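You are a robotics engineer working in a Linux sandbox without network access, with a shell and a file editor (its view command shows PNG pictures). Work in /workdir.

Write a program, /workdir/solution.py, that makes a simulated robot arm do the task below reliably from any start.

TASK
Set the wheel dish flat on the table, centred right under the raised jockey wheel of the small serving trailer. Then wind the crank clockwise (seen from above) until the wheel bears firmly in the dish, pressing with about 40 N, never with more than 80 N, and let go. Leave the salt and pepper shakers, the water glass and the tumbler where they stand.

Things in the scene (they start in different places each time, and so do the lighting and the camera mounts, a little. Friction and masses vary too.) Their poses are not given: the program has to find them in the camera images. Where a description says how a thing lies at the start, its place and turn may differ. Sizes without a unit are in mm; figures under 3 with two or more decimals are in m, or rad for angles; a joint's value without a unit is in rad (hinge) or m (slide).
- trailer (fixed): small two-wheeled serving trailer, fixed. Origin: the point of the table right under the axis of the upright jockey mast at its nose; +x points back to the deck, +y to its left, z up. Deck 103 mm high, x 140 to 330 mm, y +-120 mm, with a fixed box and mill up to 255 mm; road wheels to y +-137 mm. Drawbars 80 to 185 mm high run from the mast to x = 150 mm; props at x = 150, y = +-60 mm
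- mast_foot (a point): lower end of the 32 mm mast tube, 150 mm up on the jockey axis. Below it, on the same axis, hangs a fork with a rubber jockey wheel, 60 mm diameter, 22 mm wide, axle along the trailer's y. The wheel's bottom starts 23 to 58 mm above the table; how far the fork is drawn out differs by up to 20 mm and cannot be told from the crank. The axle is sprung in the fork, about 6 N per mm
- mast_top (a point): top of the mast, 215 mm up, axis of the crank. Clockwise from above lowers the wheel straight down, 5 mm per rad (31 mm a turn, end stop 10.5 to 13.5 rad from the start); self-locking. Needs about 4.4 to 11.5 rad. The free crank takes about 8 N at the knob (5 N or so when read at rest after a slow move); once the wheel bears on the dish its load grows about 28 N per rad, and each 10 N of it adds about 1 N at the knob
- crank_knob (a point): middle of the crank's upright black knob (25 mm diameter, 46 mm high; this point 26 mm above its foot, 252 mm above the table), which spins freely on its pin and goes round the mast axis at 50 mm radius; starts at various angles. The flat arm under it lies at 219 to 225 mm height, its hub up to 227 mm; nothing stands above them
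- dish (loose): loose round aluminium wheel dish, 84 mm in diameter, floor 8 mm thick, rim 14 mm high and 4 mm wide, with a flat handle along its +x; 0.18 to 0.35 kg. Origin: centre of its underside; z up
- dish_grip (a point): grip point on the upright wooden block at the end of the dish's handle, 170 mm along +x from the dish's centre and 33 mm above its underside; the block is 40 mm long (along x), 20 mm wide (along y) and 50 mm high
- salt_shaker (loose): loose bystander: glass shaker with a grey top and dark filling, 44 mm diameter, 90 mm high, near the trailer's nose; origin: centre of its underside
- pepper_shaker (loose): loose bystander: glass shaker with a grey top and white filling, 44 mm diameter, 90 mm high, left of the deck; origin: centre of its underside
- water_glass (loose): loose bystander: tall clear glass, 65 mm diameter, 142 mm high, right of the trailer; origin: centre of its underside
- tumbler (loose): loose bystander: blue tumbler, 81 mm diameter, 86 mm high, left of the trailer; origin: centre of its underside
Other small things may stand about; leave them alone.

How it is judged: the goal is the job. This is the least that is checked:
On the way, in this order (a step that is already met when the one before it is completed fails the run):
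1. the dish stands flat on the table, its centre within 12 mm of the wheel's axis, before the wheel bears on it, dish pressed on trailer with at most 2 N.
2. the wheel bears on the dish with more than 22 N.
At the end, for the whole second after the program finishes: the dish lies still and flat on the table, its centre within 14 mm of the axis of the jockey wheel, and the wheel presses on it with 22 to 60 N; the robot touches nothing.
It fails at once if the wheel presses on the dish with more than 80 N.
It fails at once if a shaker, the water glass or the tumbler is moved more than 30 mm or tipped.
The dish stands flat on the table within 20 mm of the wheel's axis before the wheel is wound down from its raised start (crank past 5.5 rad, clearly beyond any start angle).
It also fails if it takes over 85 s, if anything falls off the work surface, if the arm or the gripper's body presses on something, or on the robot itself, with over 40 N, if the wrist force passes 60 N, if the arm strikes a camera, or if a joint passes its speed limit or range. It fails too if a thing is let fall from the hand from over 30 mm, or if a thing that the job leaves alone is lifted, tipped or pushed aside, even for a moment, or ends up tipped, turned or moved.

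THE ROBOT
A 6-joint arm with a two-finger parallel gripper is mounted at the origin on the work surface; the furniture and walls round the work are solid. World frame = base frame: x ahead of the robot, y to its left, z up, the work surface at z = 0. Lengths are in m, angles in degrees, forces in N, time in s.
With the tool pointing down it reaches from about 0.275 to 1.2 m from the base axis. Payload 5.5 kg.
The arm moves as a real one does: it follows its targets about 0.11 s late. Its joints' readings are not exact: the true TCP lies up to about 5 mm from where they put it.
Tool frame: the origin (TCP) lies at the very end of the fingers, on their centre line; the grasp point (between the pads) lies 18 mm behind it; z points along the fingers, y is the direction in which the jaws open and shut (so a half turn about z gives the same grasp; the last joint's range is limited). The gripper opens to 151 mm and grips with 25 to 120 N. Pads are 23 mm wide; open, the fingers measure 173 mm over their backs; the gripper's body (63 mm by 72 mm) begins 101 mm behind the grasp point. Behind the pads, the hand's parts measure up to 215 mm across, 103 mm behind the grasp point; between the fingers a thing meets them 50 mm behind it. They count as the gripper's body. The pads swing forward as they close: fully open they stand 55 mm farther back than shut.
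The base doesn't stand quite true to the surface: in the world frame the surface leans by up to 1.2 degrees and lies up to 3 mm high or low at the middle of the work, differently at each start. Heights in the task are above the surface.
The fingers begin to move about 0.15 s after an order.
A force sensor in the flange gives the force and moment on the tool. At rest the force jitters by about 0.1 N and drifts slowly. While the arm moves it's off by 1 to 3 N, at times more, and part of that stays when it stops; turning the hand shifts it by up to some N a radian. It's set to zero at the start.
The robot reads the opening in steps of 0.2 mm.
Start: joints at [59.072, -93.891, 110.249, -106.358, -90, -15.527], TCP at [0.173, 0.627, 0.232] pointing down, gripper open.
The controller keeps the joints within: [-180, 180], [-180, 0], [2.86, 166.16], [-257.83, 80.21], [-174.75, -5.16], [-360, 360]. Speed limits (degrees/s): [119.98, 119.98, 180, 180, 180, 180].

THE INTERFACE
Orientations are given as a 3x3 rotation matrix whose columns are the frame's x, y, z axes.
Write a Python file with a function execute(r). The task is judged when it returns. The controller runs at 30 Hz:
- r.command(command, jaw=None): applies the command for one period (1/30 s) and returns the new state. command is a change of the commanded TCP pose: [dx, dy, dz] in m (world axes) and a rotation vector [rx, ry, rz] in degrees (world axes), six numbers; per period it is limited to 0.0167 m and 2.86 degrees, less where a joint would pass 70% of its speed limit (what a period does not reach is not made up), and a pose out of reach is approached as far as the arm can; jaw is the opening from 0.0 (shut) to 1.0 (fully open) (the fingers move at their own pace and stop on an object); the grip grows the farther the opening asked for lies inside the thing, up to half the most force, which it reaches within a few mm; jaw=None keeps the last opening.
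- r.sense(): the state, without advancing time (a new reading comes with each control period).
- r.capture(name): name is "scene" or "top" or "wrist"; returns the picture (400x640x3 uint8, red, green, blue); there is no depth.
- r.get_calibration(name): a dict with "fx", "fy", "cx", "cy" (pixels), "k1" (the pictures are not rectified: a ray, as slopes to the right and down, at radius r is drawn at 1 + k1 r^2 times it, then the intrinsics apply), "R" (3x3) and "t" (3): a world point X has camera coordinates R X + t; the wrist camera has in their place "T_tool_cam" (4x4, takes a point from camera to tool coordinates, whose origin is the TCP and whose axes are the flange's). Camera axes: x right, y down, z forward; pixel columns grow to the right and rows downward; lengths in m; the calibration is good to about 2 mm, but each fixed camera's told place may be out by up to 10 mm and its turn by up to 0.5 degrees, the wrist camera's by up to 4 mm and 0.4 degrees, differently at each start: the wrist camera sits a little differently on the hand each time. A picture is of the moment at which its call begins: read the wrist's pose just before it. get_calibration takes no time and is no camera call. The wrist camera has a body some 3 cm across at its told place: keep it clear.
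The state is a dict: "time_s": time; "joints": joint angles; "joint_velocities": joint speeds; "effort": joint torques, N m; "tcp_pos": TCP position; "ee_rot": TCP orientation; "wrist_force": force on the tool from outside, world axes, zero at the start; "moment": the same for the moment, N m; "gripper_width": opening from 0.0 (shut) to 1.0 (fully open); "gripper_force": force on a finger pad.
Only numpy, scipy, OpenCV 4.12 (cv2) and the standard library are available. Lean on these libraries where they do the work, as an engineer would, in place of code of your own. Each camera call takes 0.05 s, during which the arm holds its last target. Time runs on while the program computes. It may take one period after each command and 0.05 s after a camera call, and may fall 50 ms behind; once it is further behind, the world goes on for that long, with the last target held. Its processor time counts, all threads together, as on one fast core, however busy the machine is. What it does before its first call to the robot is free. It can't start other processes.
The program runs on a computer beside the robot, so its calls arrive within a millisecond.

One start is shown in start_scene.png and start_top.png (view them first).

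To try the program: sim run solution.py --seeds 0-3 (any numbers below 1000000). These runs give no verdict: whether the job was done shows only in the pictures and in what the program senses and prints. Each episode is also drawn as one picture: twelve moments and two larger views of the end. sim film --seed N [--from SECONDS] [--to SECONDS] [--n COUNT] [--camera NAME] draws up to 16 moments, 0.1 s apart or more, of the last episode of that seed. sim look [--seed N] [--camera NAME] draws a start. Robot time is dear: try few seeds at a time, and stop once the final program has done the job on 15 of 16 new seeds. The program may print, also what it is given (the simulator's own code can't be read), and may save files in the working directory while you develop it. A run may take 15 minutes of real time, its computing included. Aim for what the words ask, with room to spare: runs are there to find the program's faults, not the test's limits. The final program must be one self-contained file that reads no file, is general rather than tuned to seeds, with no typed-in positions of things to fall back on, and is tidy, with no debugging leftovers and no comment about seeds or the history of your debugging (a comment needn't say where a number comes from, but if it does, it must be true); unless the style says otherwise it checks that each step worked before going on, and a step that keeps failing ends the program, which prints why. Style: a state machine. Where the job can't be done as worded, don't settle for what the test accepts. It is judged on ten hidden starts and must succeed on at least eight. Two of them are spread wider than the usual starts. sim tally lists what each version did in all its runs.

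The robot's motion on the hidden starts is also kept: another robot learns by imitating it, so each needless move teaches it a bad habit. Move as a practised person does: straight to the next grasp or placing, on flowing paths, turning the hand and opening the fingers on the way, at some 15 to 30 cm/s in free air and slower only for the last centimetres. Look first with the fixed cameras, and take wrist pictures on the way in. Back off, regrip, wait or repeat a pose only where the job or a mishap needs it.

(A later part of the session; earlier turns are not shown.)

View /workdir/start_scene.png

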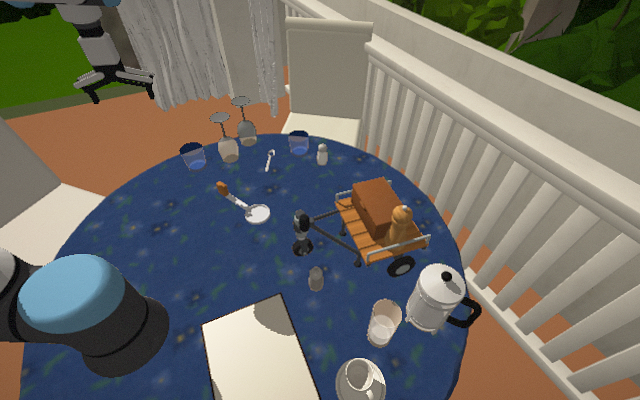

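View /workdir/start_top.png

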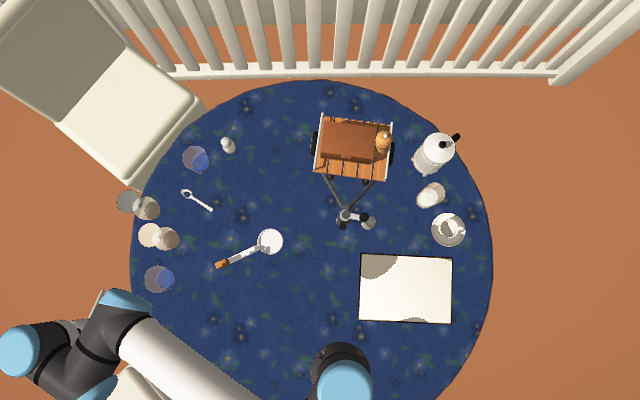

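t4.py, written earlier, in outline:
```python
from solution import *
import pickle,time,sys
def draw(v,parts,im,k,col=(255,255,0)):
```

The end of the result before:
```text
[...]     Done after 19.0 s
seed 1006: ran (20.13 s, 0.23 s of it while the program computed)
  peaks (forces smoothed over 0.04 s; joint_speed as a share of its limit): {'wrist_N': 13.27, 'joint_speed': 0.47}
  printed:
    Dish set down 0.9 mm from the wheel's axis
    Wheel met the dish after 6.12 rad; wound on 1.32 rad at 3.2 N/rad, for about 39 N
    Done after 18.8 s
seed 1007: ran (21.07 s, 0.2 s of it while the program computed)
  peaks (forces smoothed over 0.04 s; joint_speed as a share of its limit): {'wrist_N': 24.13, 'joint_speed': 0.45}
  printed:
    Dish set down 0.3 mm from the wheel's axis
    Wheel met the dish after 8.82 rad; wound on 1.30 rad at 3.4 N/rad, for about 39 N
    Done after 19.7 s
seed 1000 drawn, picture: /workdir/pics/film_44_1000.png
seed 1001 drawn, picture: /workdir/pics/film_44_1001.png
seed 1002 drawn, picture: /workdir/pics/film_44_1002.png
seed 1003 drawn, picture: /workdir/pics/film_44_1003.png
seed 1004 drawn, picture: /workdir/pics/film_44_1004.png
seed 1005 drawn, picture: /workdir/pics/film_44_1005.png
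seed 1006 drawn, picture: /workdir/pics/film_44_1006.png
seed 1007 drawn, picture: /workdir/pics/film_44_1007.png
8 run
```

```bash
cd /workdir; sim run solution.py --seeds 1008-1015 | grep -v drawn; python3 -c "
import cv2,glob,numpy as np
for k,name in((1000,'z.png'),(1008,'z2.png')):
    o=[]
    for s in range(k,k+8):
        im=cv2.imread(glob.glob(f'pics/film_*_{s}.png')[0])
        z=lambda x:cv2.resize(x[55:205,80:250],(340,300),interpolation=cv2.INTER_CUBIC)
        o.append(np.hstack([z(im[:225,:300]),z(im[450:675,900:]),im[750:1050,150:430]]))
    cv2.imwrite(name,np.vstack([np.hstack(o[i:i+2]) for i in range(0,8,2)]))
"
```

View /workdir/z.png

View /workdir/z2.png

```text
seed 1008: ran (21.37 s, 0.27 s of it while the program computed)
  peaks (forces smoothed over 0.04 s; joint_speed as a share of its limit): {'wrist_N': 17.61, 'joint_speed': 0.39}
  printed:
    Dish set down 0.4 mm from the wheel's axis
    Wheel met the dish after 7.74 rad; wound on 1.33 rad at 3.2 N/rad, for about 39 N
    Done after 20.0 s
seed 1009: ran (21.76 s, 0.26 s of it while the program computed)
  peaks (forces smoothed over 0.04 s; joint_speed as a share of its limit): {'wrist_N': 13.61, 'joint_speed': 0.43}
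  printed:
    Dish set down 0.3 mm from the wheel's axis
    Wheel met the dish after 9.34 rad; wound on 1.35 rad at 3.0 N/rad, for about 39 N
    Done after 20.4 s
seed 1010: ran (19.78 s, 0.22 s of it while the program computed)
  peaks (forces smoothed over 0.04 s; joint_speed as a share of its limit): {'wrist_N': 13.03, 'joint_speed': 0.49}
  printed:
    Dish set down 0.5 mm from the wheel's axis
    Wheel met the dish after 7.19 rad; wound on 1.28 rad at 3.6 N/rad, for about 39 N
    Done after 18.4 s
seed 1011: ran (19.36 s, 0.26 s of it while the program computed)
  peaks (forces smoothed over 0.04 s; joint_speed as a share of its limit): {'wrist_N': 12.74, 'joint_speed': 0.48}
  printed:
    Dish set down 1.3 mm from the wheel's axis
    Wheel met the dish after 5.02 rad; wound on 1.33 rad at 3.2 N/rad, for about 39 N
    Done after 18.0 s
seed 1012: ran (18.22 s, 0.19 s of it while the program computed)
  peaks (forces smoothed over 0.04 s; joint_speed as a share of its limit): {'wrist_N': 13.95, 'joint_speed': 0.47}
  printed:
    Dish set down 1.0 mm from the wheel's axis
    Wheel met the dish after 4.33 rad; wound on 1.28 rad at 3.6 N/rad, for about 39 N
    Done after 16.9 s
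seed 1013: ran (20.2 s, 0.2 s of it while the program computed)
  peaks (forces smoothed over 0.04 s; joint_speed as a share of its limit): {'wrist_N': 13.05, 'joint_speed': 0.48}
  printed:
    Dish set down 1.5 mm from the wheel's axis
    Wheel met the dish after 5.58 rad; wound on 1.37 rad at 3.0 N/rad, for about 39 N
    Done after 18.9 s
seed 1014: ran (19.45 s, 0.18 s of it while the program computed)
  peaks (forces smoothed over 0.04 s; joint_speed as a share of its limit): {'wrist_N': 13.55, 'joint_speed': 0.49}
  printed:
    Dish set down 0.9 mm from the wheel's axis
    Wheel met the dish after 6.00 rad; wound on 1.28 rad at 3.5 N/rad, for about 39 N
    Done after 18.1 s
seed 1015: ran (20.39 s, 0.23 s of it while the program computed)
  peaks (forces smoothed over 0.04 s; joint_speed as a share of its limit): {'wrist_N': 16.98, 'joint_speed': 0.51}
  printed:
    Dish set down 0.4 mm from the wheel's axis
    Wheel met the dish after 7.78 rad; wound on 1.29 rad at 3.4 N/rad, for about 39 N
    Done after 19.0 s
8 run
```

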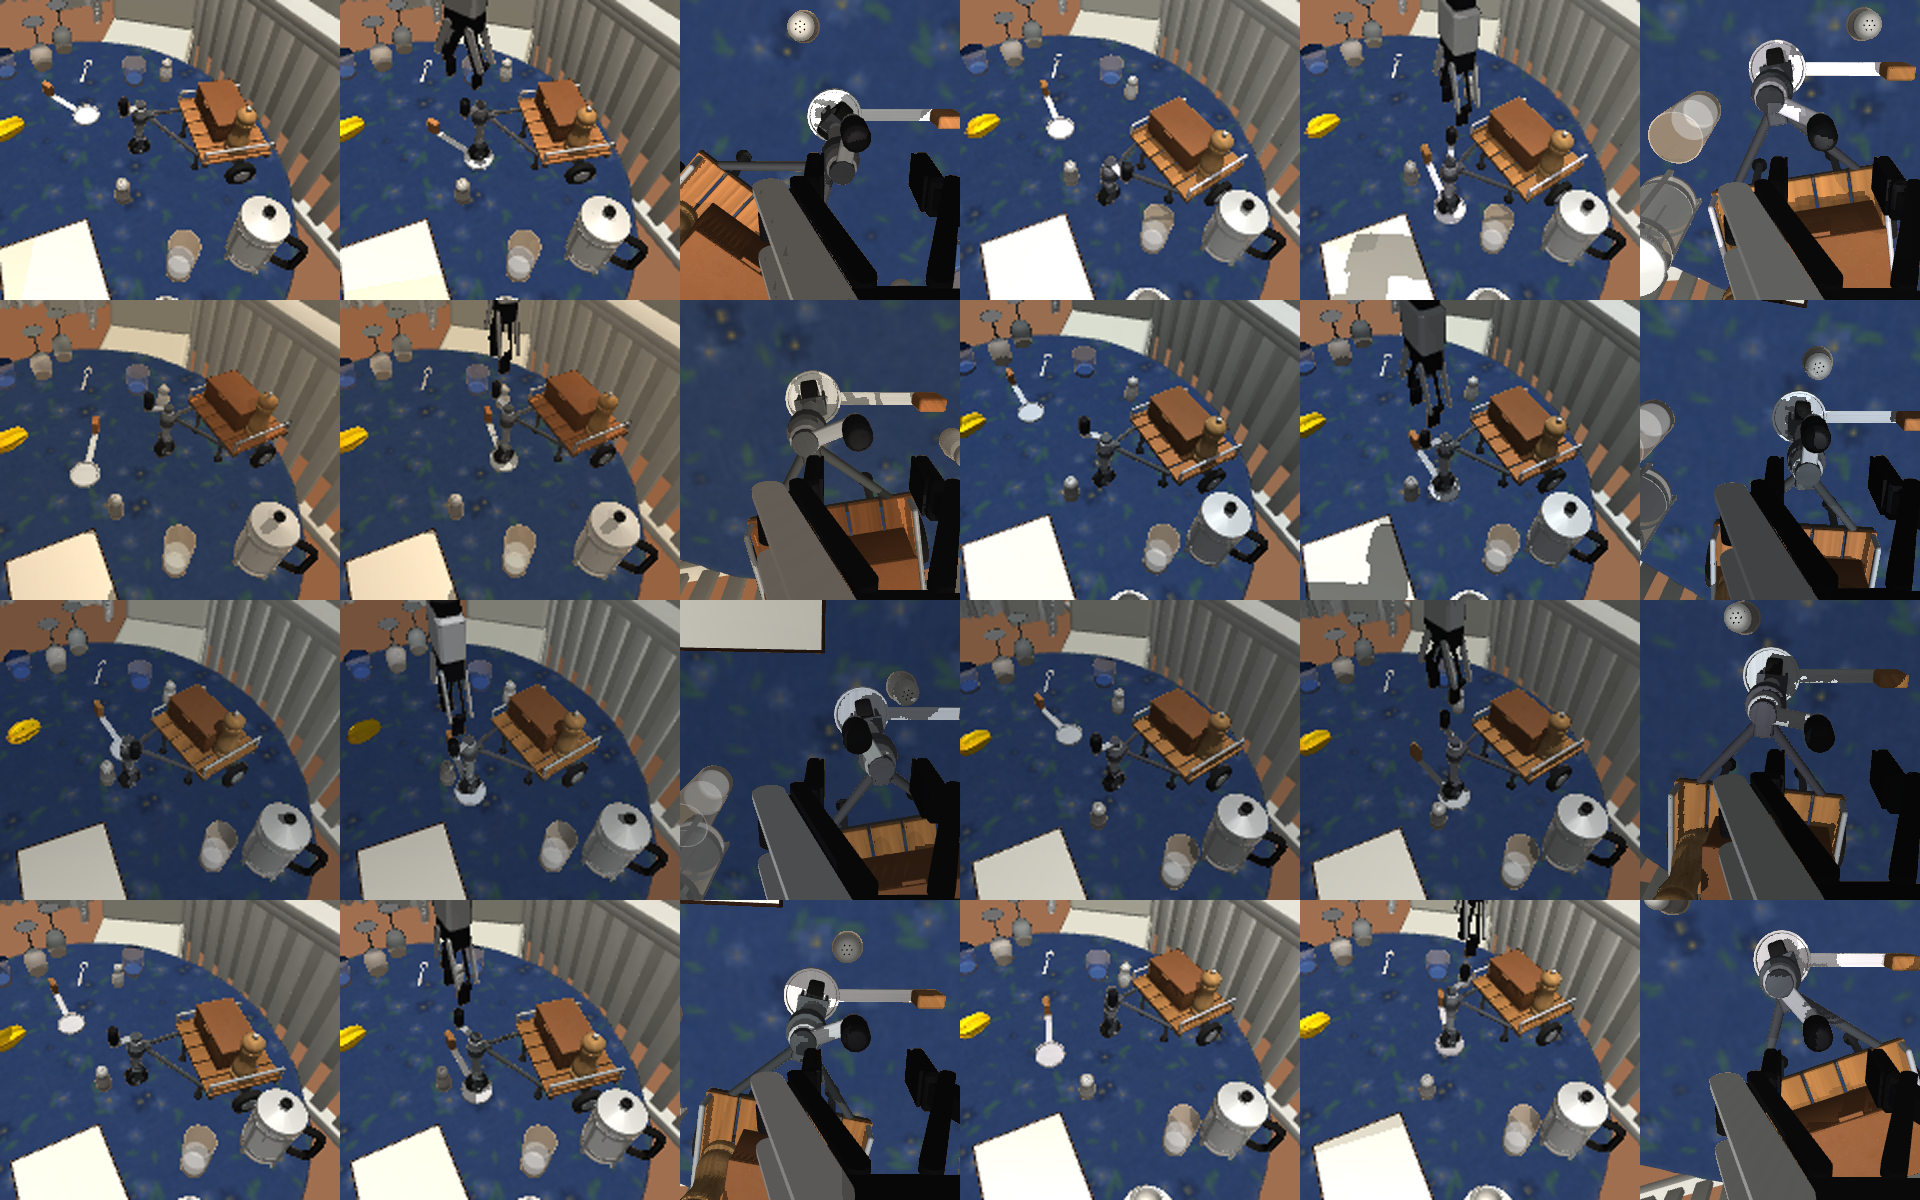

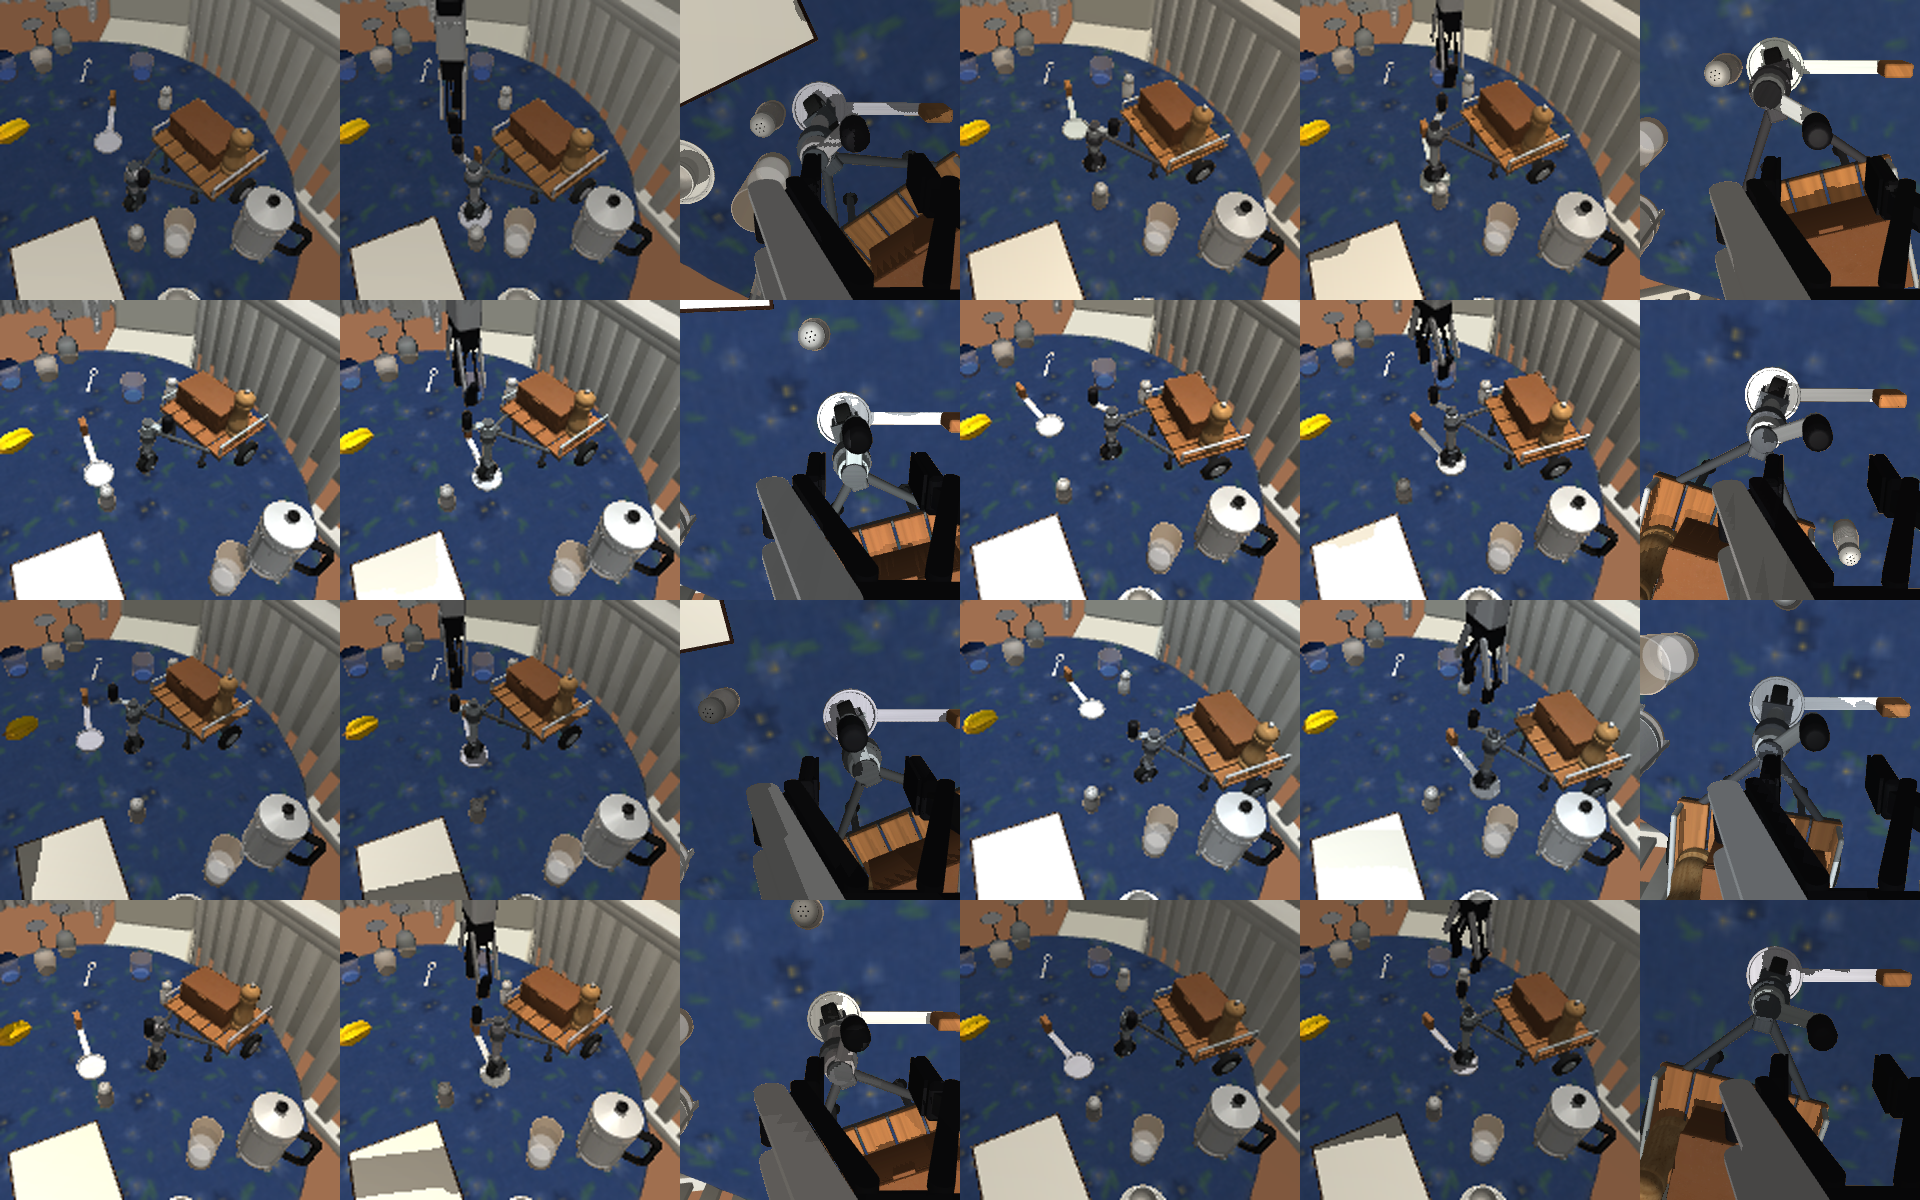

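```bash
cd /workdir; a=$(sim film --seed 1004 --from 4.6 --to 8.6 --n 12 --camera wrist | awk '{print $2}'); cp $a z.png; b=$(sim film --seed 1007 --from 3.5 --to 13 --n 16 --camera wrist | awk '{print $2}'); cp $b z2.png; sim tally; grep -n -i -E "seed|open\(|pickle|debug" solution.py; python3 - <<'E'
import ast,re
s=open('solution.py').read()
for n in set(re.findall(r'^(?:def |class )?([A-Za-z_]+)(?= =|\(|:)',s,re.M)+re.findall(r'    def (\w+)',s)):
    if len(re.findall(r'\b'+n+r'\b',s))<2: print('unused',n)
E
```

View /workdir/z.png

View /workdir/z2.png

```text
version 1, grab.py: 1 runs, on seeds 0; peak wrist force 0 N, highest fall 0 mm, largest shift of a thing to be left alone 0 mm
version 2, grab.py: 11 runs, on seeds 1-11; peak wrist force 0 N, highest fall 0 mm, largest shift of a thing to be left alone 0 mm
version 3, grab.py: 11 runs, on seeds 1-11; peak wrist force 0 N, highest fall 0 mm, largest shift of a thing to be left alone 0 mm
version 4, ex1.py: 1 runs, on seeds 0; peak wrist force 46 N, highest fall 0 mm, largest shift of a thing to be left alone 2 mm
version 5, ex1.py: 1 runs, on seeds 0; peak wrist force 21 N, highest fall 0 mm, largest shift of a thing to be left alone 0 mm
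version 6, dev.py: 4 runs, on seeds 1,35,41,54; peak wrist force 22 N, highest fall 0 mm, largest shift of a thing to be left alone 0 mm
version 7, dev.py: 6 runs, on seeds 12,20,38,44,50; peak wrist force 16 N, highest fall 0 mm, largest shift of a thing to be left alone 0 mm
version 8, inj.py: 1 runs, on seeds 5; peak wrist force 14 N, highest fall 0 mm, largest shift of a thing to be left alone 0 mm
version 9, solution.py as it stands: 16 runs, on seeds 1000-1015; peak wrist force 24 N, highest fall 0 mm, largest shift of a thing to be left alone 1 mm
unused execute
```

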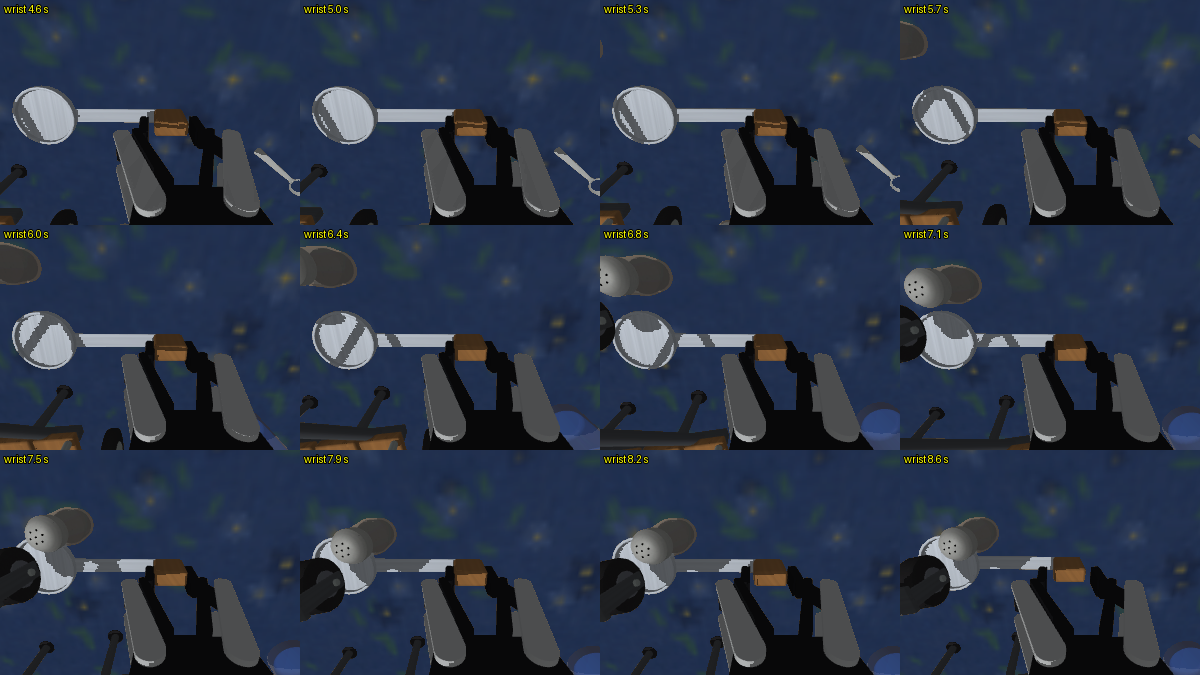

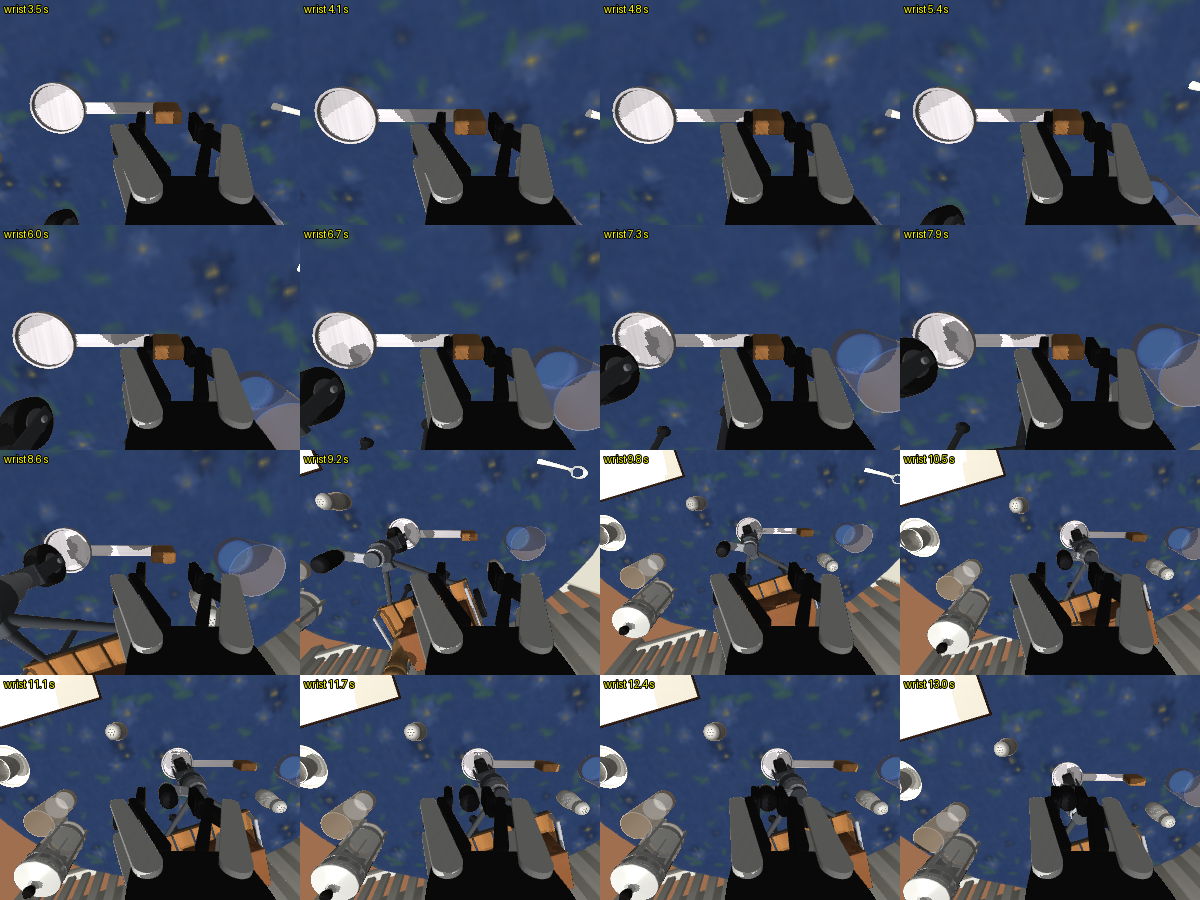

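```bash
cd /workdir; for s in $(seq 1000 1015); do p=$(sim look --seed $s --camera top | awk '{print $2}'); mv $p d/top_$s.png; done
cat > t5.py <<'E'
from t4 import *
for s in list(range(1000,1016))+[32,35,50,54,66,34,78]:
    v,_=load(s)
    D=search(v,DISH_LOOK)[0];T=search(v,TRAILER_LOOK)[0];T=np.r_[T,.04,0]
    v.__dict__['hand']=np.zeros((400,640),np.uint8); T[5]=find_crank([(v,T)])
    T=fit(v,v.solid,trailer_parts,T,[.01,.01,0,.05,0,.2],3)[0];D=fit(v,v.solid,dish_parts,D,[.01,.01,0,.05],3)[0]
    tb=Table(v,D,T); g=tb.choose_grasp(D); c,h=tb.route(D,g)[:2]
    print(s,GRASPS.index(g),'hand',round(1e3*tb.hand_clearance(g,c,h).min()),'dish',np.round(1e3*tb.dish_clearance(c,h)[[0,10,20,24,27,29]]),'aim',np.round(1e3*(c[-1]-T[:2]),1))
E
python3 t5.py; a=$(sim film --seed 1004 --from 6.6 --to 8.2 --n 4 --camera scene | awk '{print $2}'); python3 -c "
import cv2,glob,numpy as np
im=cv2.imread(glob.glob('pics/film_*_1004.png')[0]); a=cv2.resize(im[780:960,260:440],None,fx=5,fy=5,interpolation=cv2.INTER_CUBIC)
cv2.imwrite('z.png',(255*(a/255.)**.6).astype(np.uint8))"
```

View /workdir/z.png

```text
1000 0 hand 61 dish [ 93. 107. 116.  95.  81.  74.] aim [0. 0.]
1001 0 hand 17 dish [55. 26. 27. 39. 39. 26.] aim [0. 0.]
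1002 0 hand 23 dish [85. 70. 97. 79. 57. 43.] aim [0. 0.]
1003 0 hand 22 dish [62. 85. 56. 33. 22. 19.] aim [0. 0.]
1004 0 hand 41 dish [49. 34. 25. 18. 11.  4.] aim [0. 0.]
1005 0 hand 85 dish [ 47. 122.  80.  52.  34.  24.] aim [0. 0.]
1006 0 hand 35 dish [65. 77. 35. 26. 22. 24.] aim [0. 0.]
1007 0 hand 24 dish [101.  83.  82.  71.  65.  63.] aim [0. 0.]
1008 0 hand 12 dish [101.  77.  72.  64.  44.   9.] aim [0. 0.]
1009 0 hand 53 dish [68. 85. 83. 62. 32.  5.] aim [0. 0.]
1010 0 hand 53 dish [34. 27. 42. 52. 61. 67.] aim [0. 0.]
1011 0 hand 47 dish [ 90. 112.  94.  91.  92.  95.] aim [0. 0.]
1012 0 hand 39 dish [ 79. 103. 120. 107.  94.  85.] aim [0. 0.]
1013 0 hand 77 dish [ 28. 102. 110.  95.  88.  87.] aim [0. 0.]
1014 0 hand 44 dish [58. 37. 54. 69. 82. 92.] aim [0. 0.]
1015 0 hand 85 dish [ 86.  85.  97. 105. 111. 106.] aim [0. 0.]
32 0 hand 72 dish [108.  55.  41.  30.  17.   7.] aim [0. 0.]
35 2 hand 23 dish [33. 52. 33. 25. 17. 12.] aim [0. 0.]
50 0 hand 31 dish [33. 88. 36. 24. 12.  6.] aim [0. 0.]
54 0 hand 22 dish [52. 30. 21. 11. 15. 20.] aim [0. 0.]
66 0 hand 42 dish [65. 62. 49. 38. 24. 12.] aim [0. 0.]
34 0 hand 86 dish [69. 45. 29. 24. 20. 17.] aim [0. 0.]
78 0 hand 61 dish [110. 101.  73.  56.  44.  36.] aim [0. 0.]
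```

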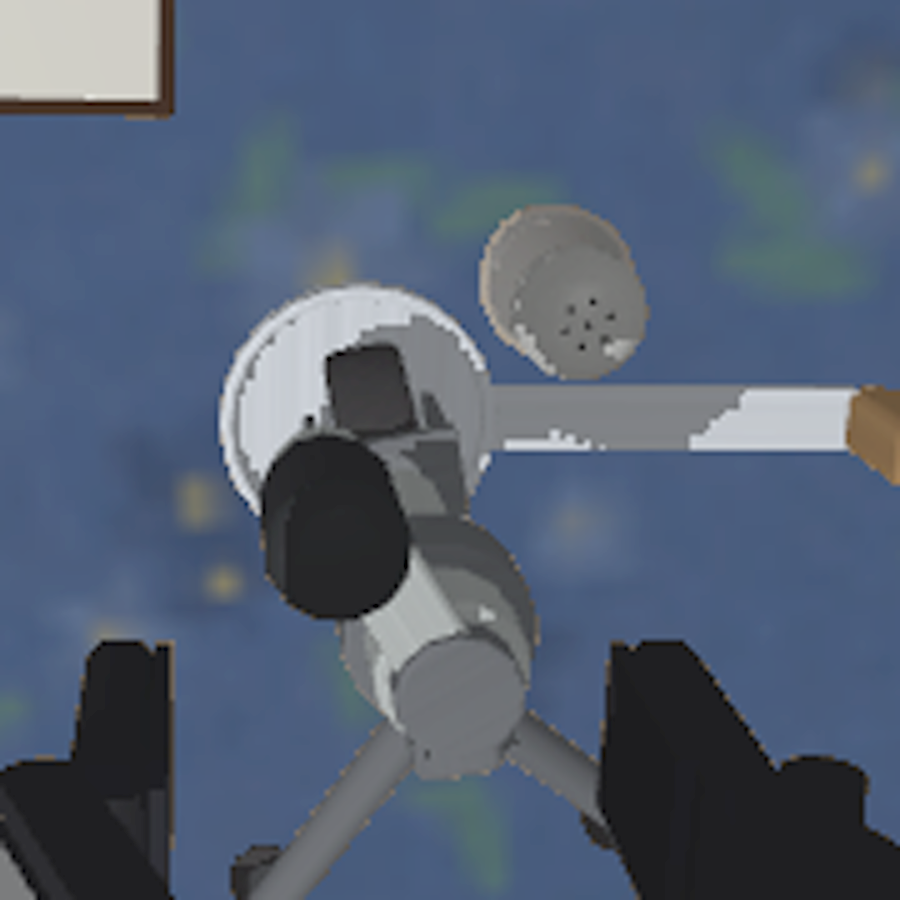

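```bash
cd /workdir; for s in 1001 1004 1007 1008 1009; do for t in 0 17; do a=$(sim film --seed $s --from $t --to $t --n 1 --camera scene | awk '{print $2}'); cp $a d/f_${s}_$t.png; done; done; python3 -c "
import cv2,numpy as np
o=[]
for s in (1001,1004,1007,1008,1009):
    a,b=[cv2.imread(f'd/f_{s}_{t}.png') for t in (0,17)]; print(a.shape)
    h,w=a.shape[:2]; a,b=[cv2.resize(x[int(h*.25):int(h*.9),int(w*.25):int(w*.85)],(600,480)) for x in(a,b)]
    o.append(np.clip(128+3*(b.astype(int)-a),0,255).astype(np.uint8))
o.append(b)
cv2.imwrite('z.png',np.vstack([np.hstack(o[:3]),np.hstack(o[3:])]))"; printf 'def execute(r):\n    r.sense()\n' > idle.py; sim run idle.py --seeds 1000-1015 | tail -1; sim tally | tail -1
```

View /workdir/z.png

```text
(450, 1200, 3)
(450, 1200, 3)
(450, 1200, 3)
(450, 1200, 3)
(450, 1200, 3)
16 run
version 10, idle.py: 16 runs, on seeds 1000-1015; peak wrist force 0 N, highest fall 0 mm, largest shift of a thing to be left alone 1 mm
```

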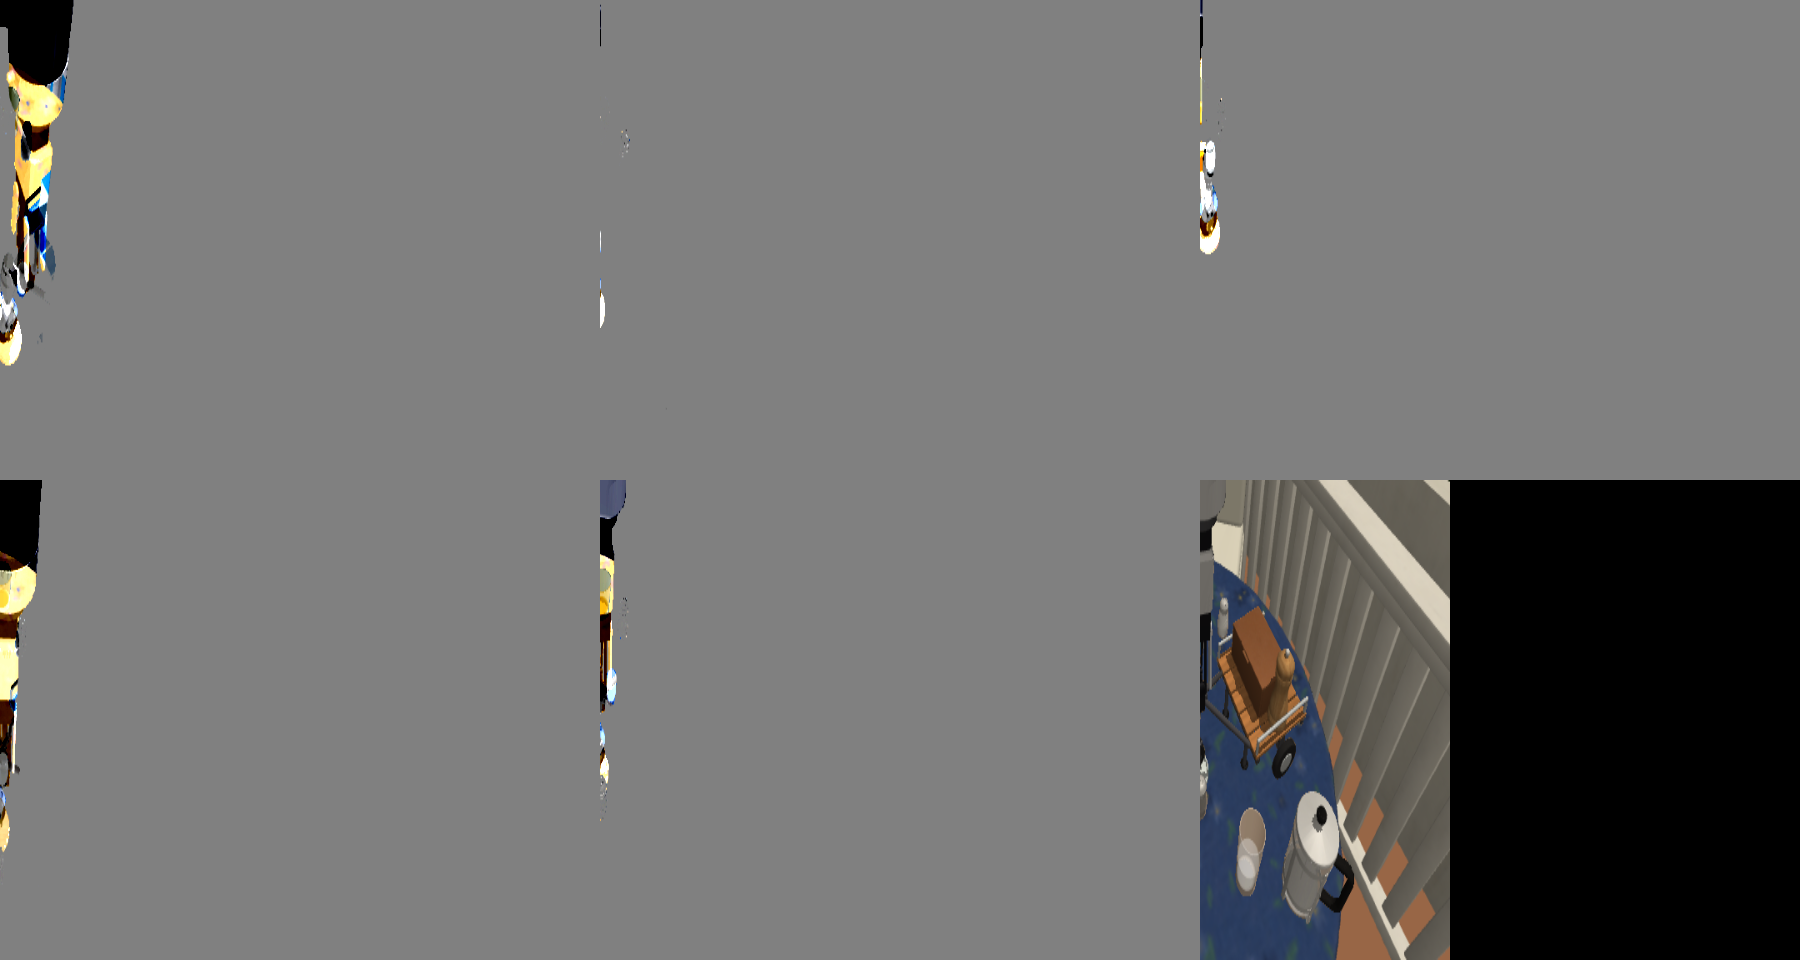

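```bash
cd /workdir; mkdir -p /tmp/scratch; for f in *.py z*.png d __pycache__; do [ $f != solution.py ] && mv $f /tmp/scratch/ 2>/dev/null; done; ls; sim tally | grep solution.py; wc -l solution.py
```

```text
pics
solution.py
start_scene.png
start_top.png
version 9, solution.py as it stands: 16 runs, on seeds 1000-1015; peak wrist force 24 N, highest fall 0 mm, largest shift of a thing to be left alone 1 mm
958 solution.py
```

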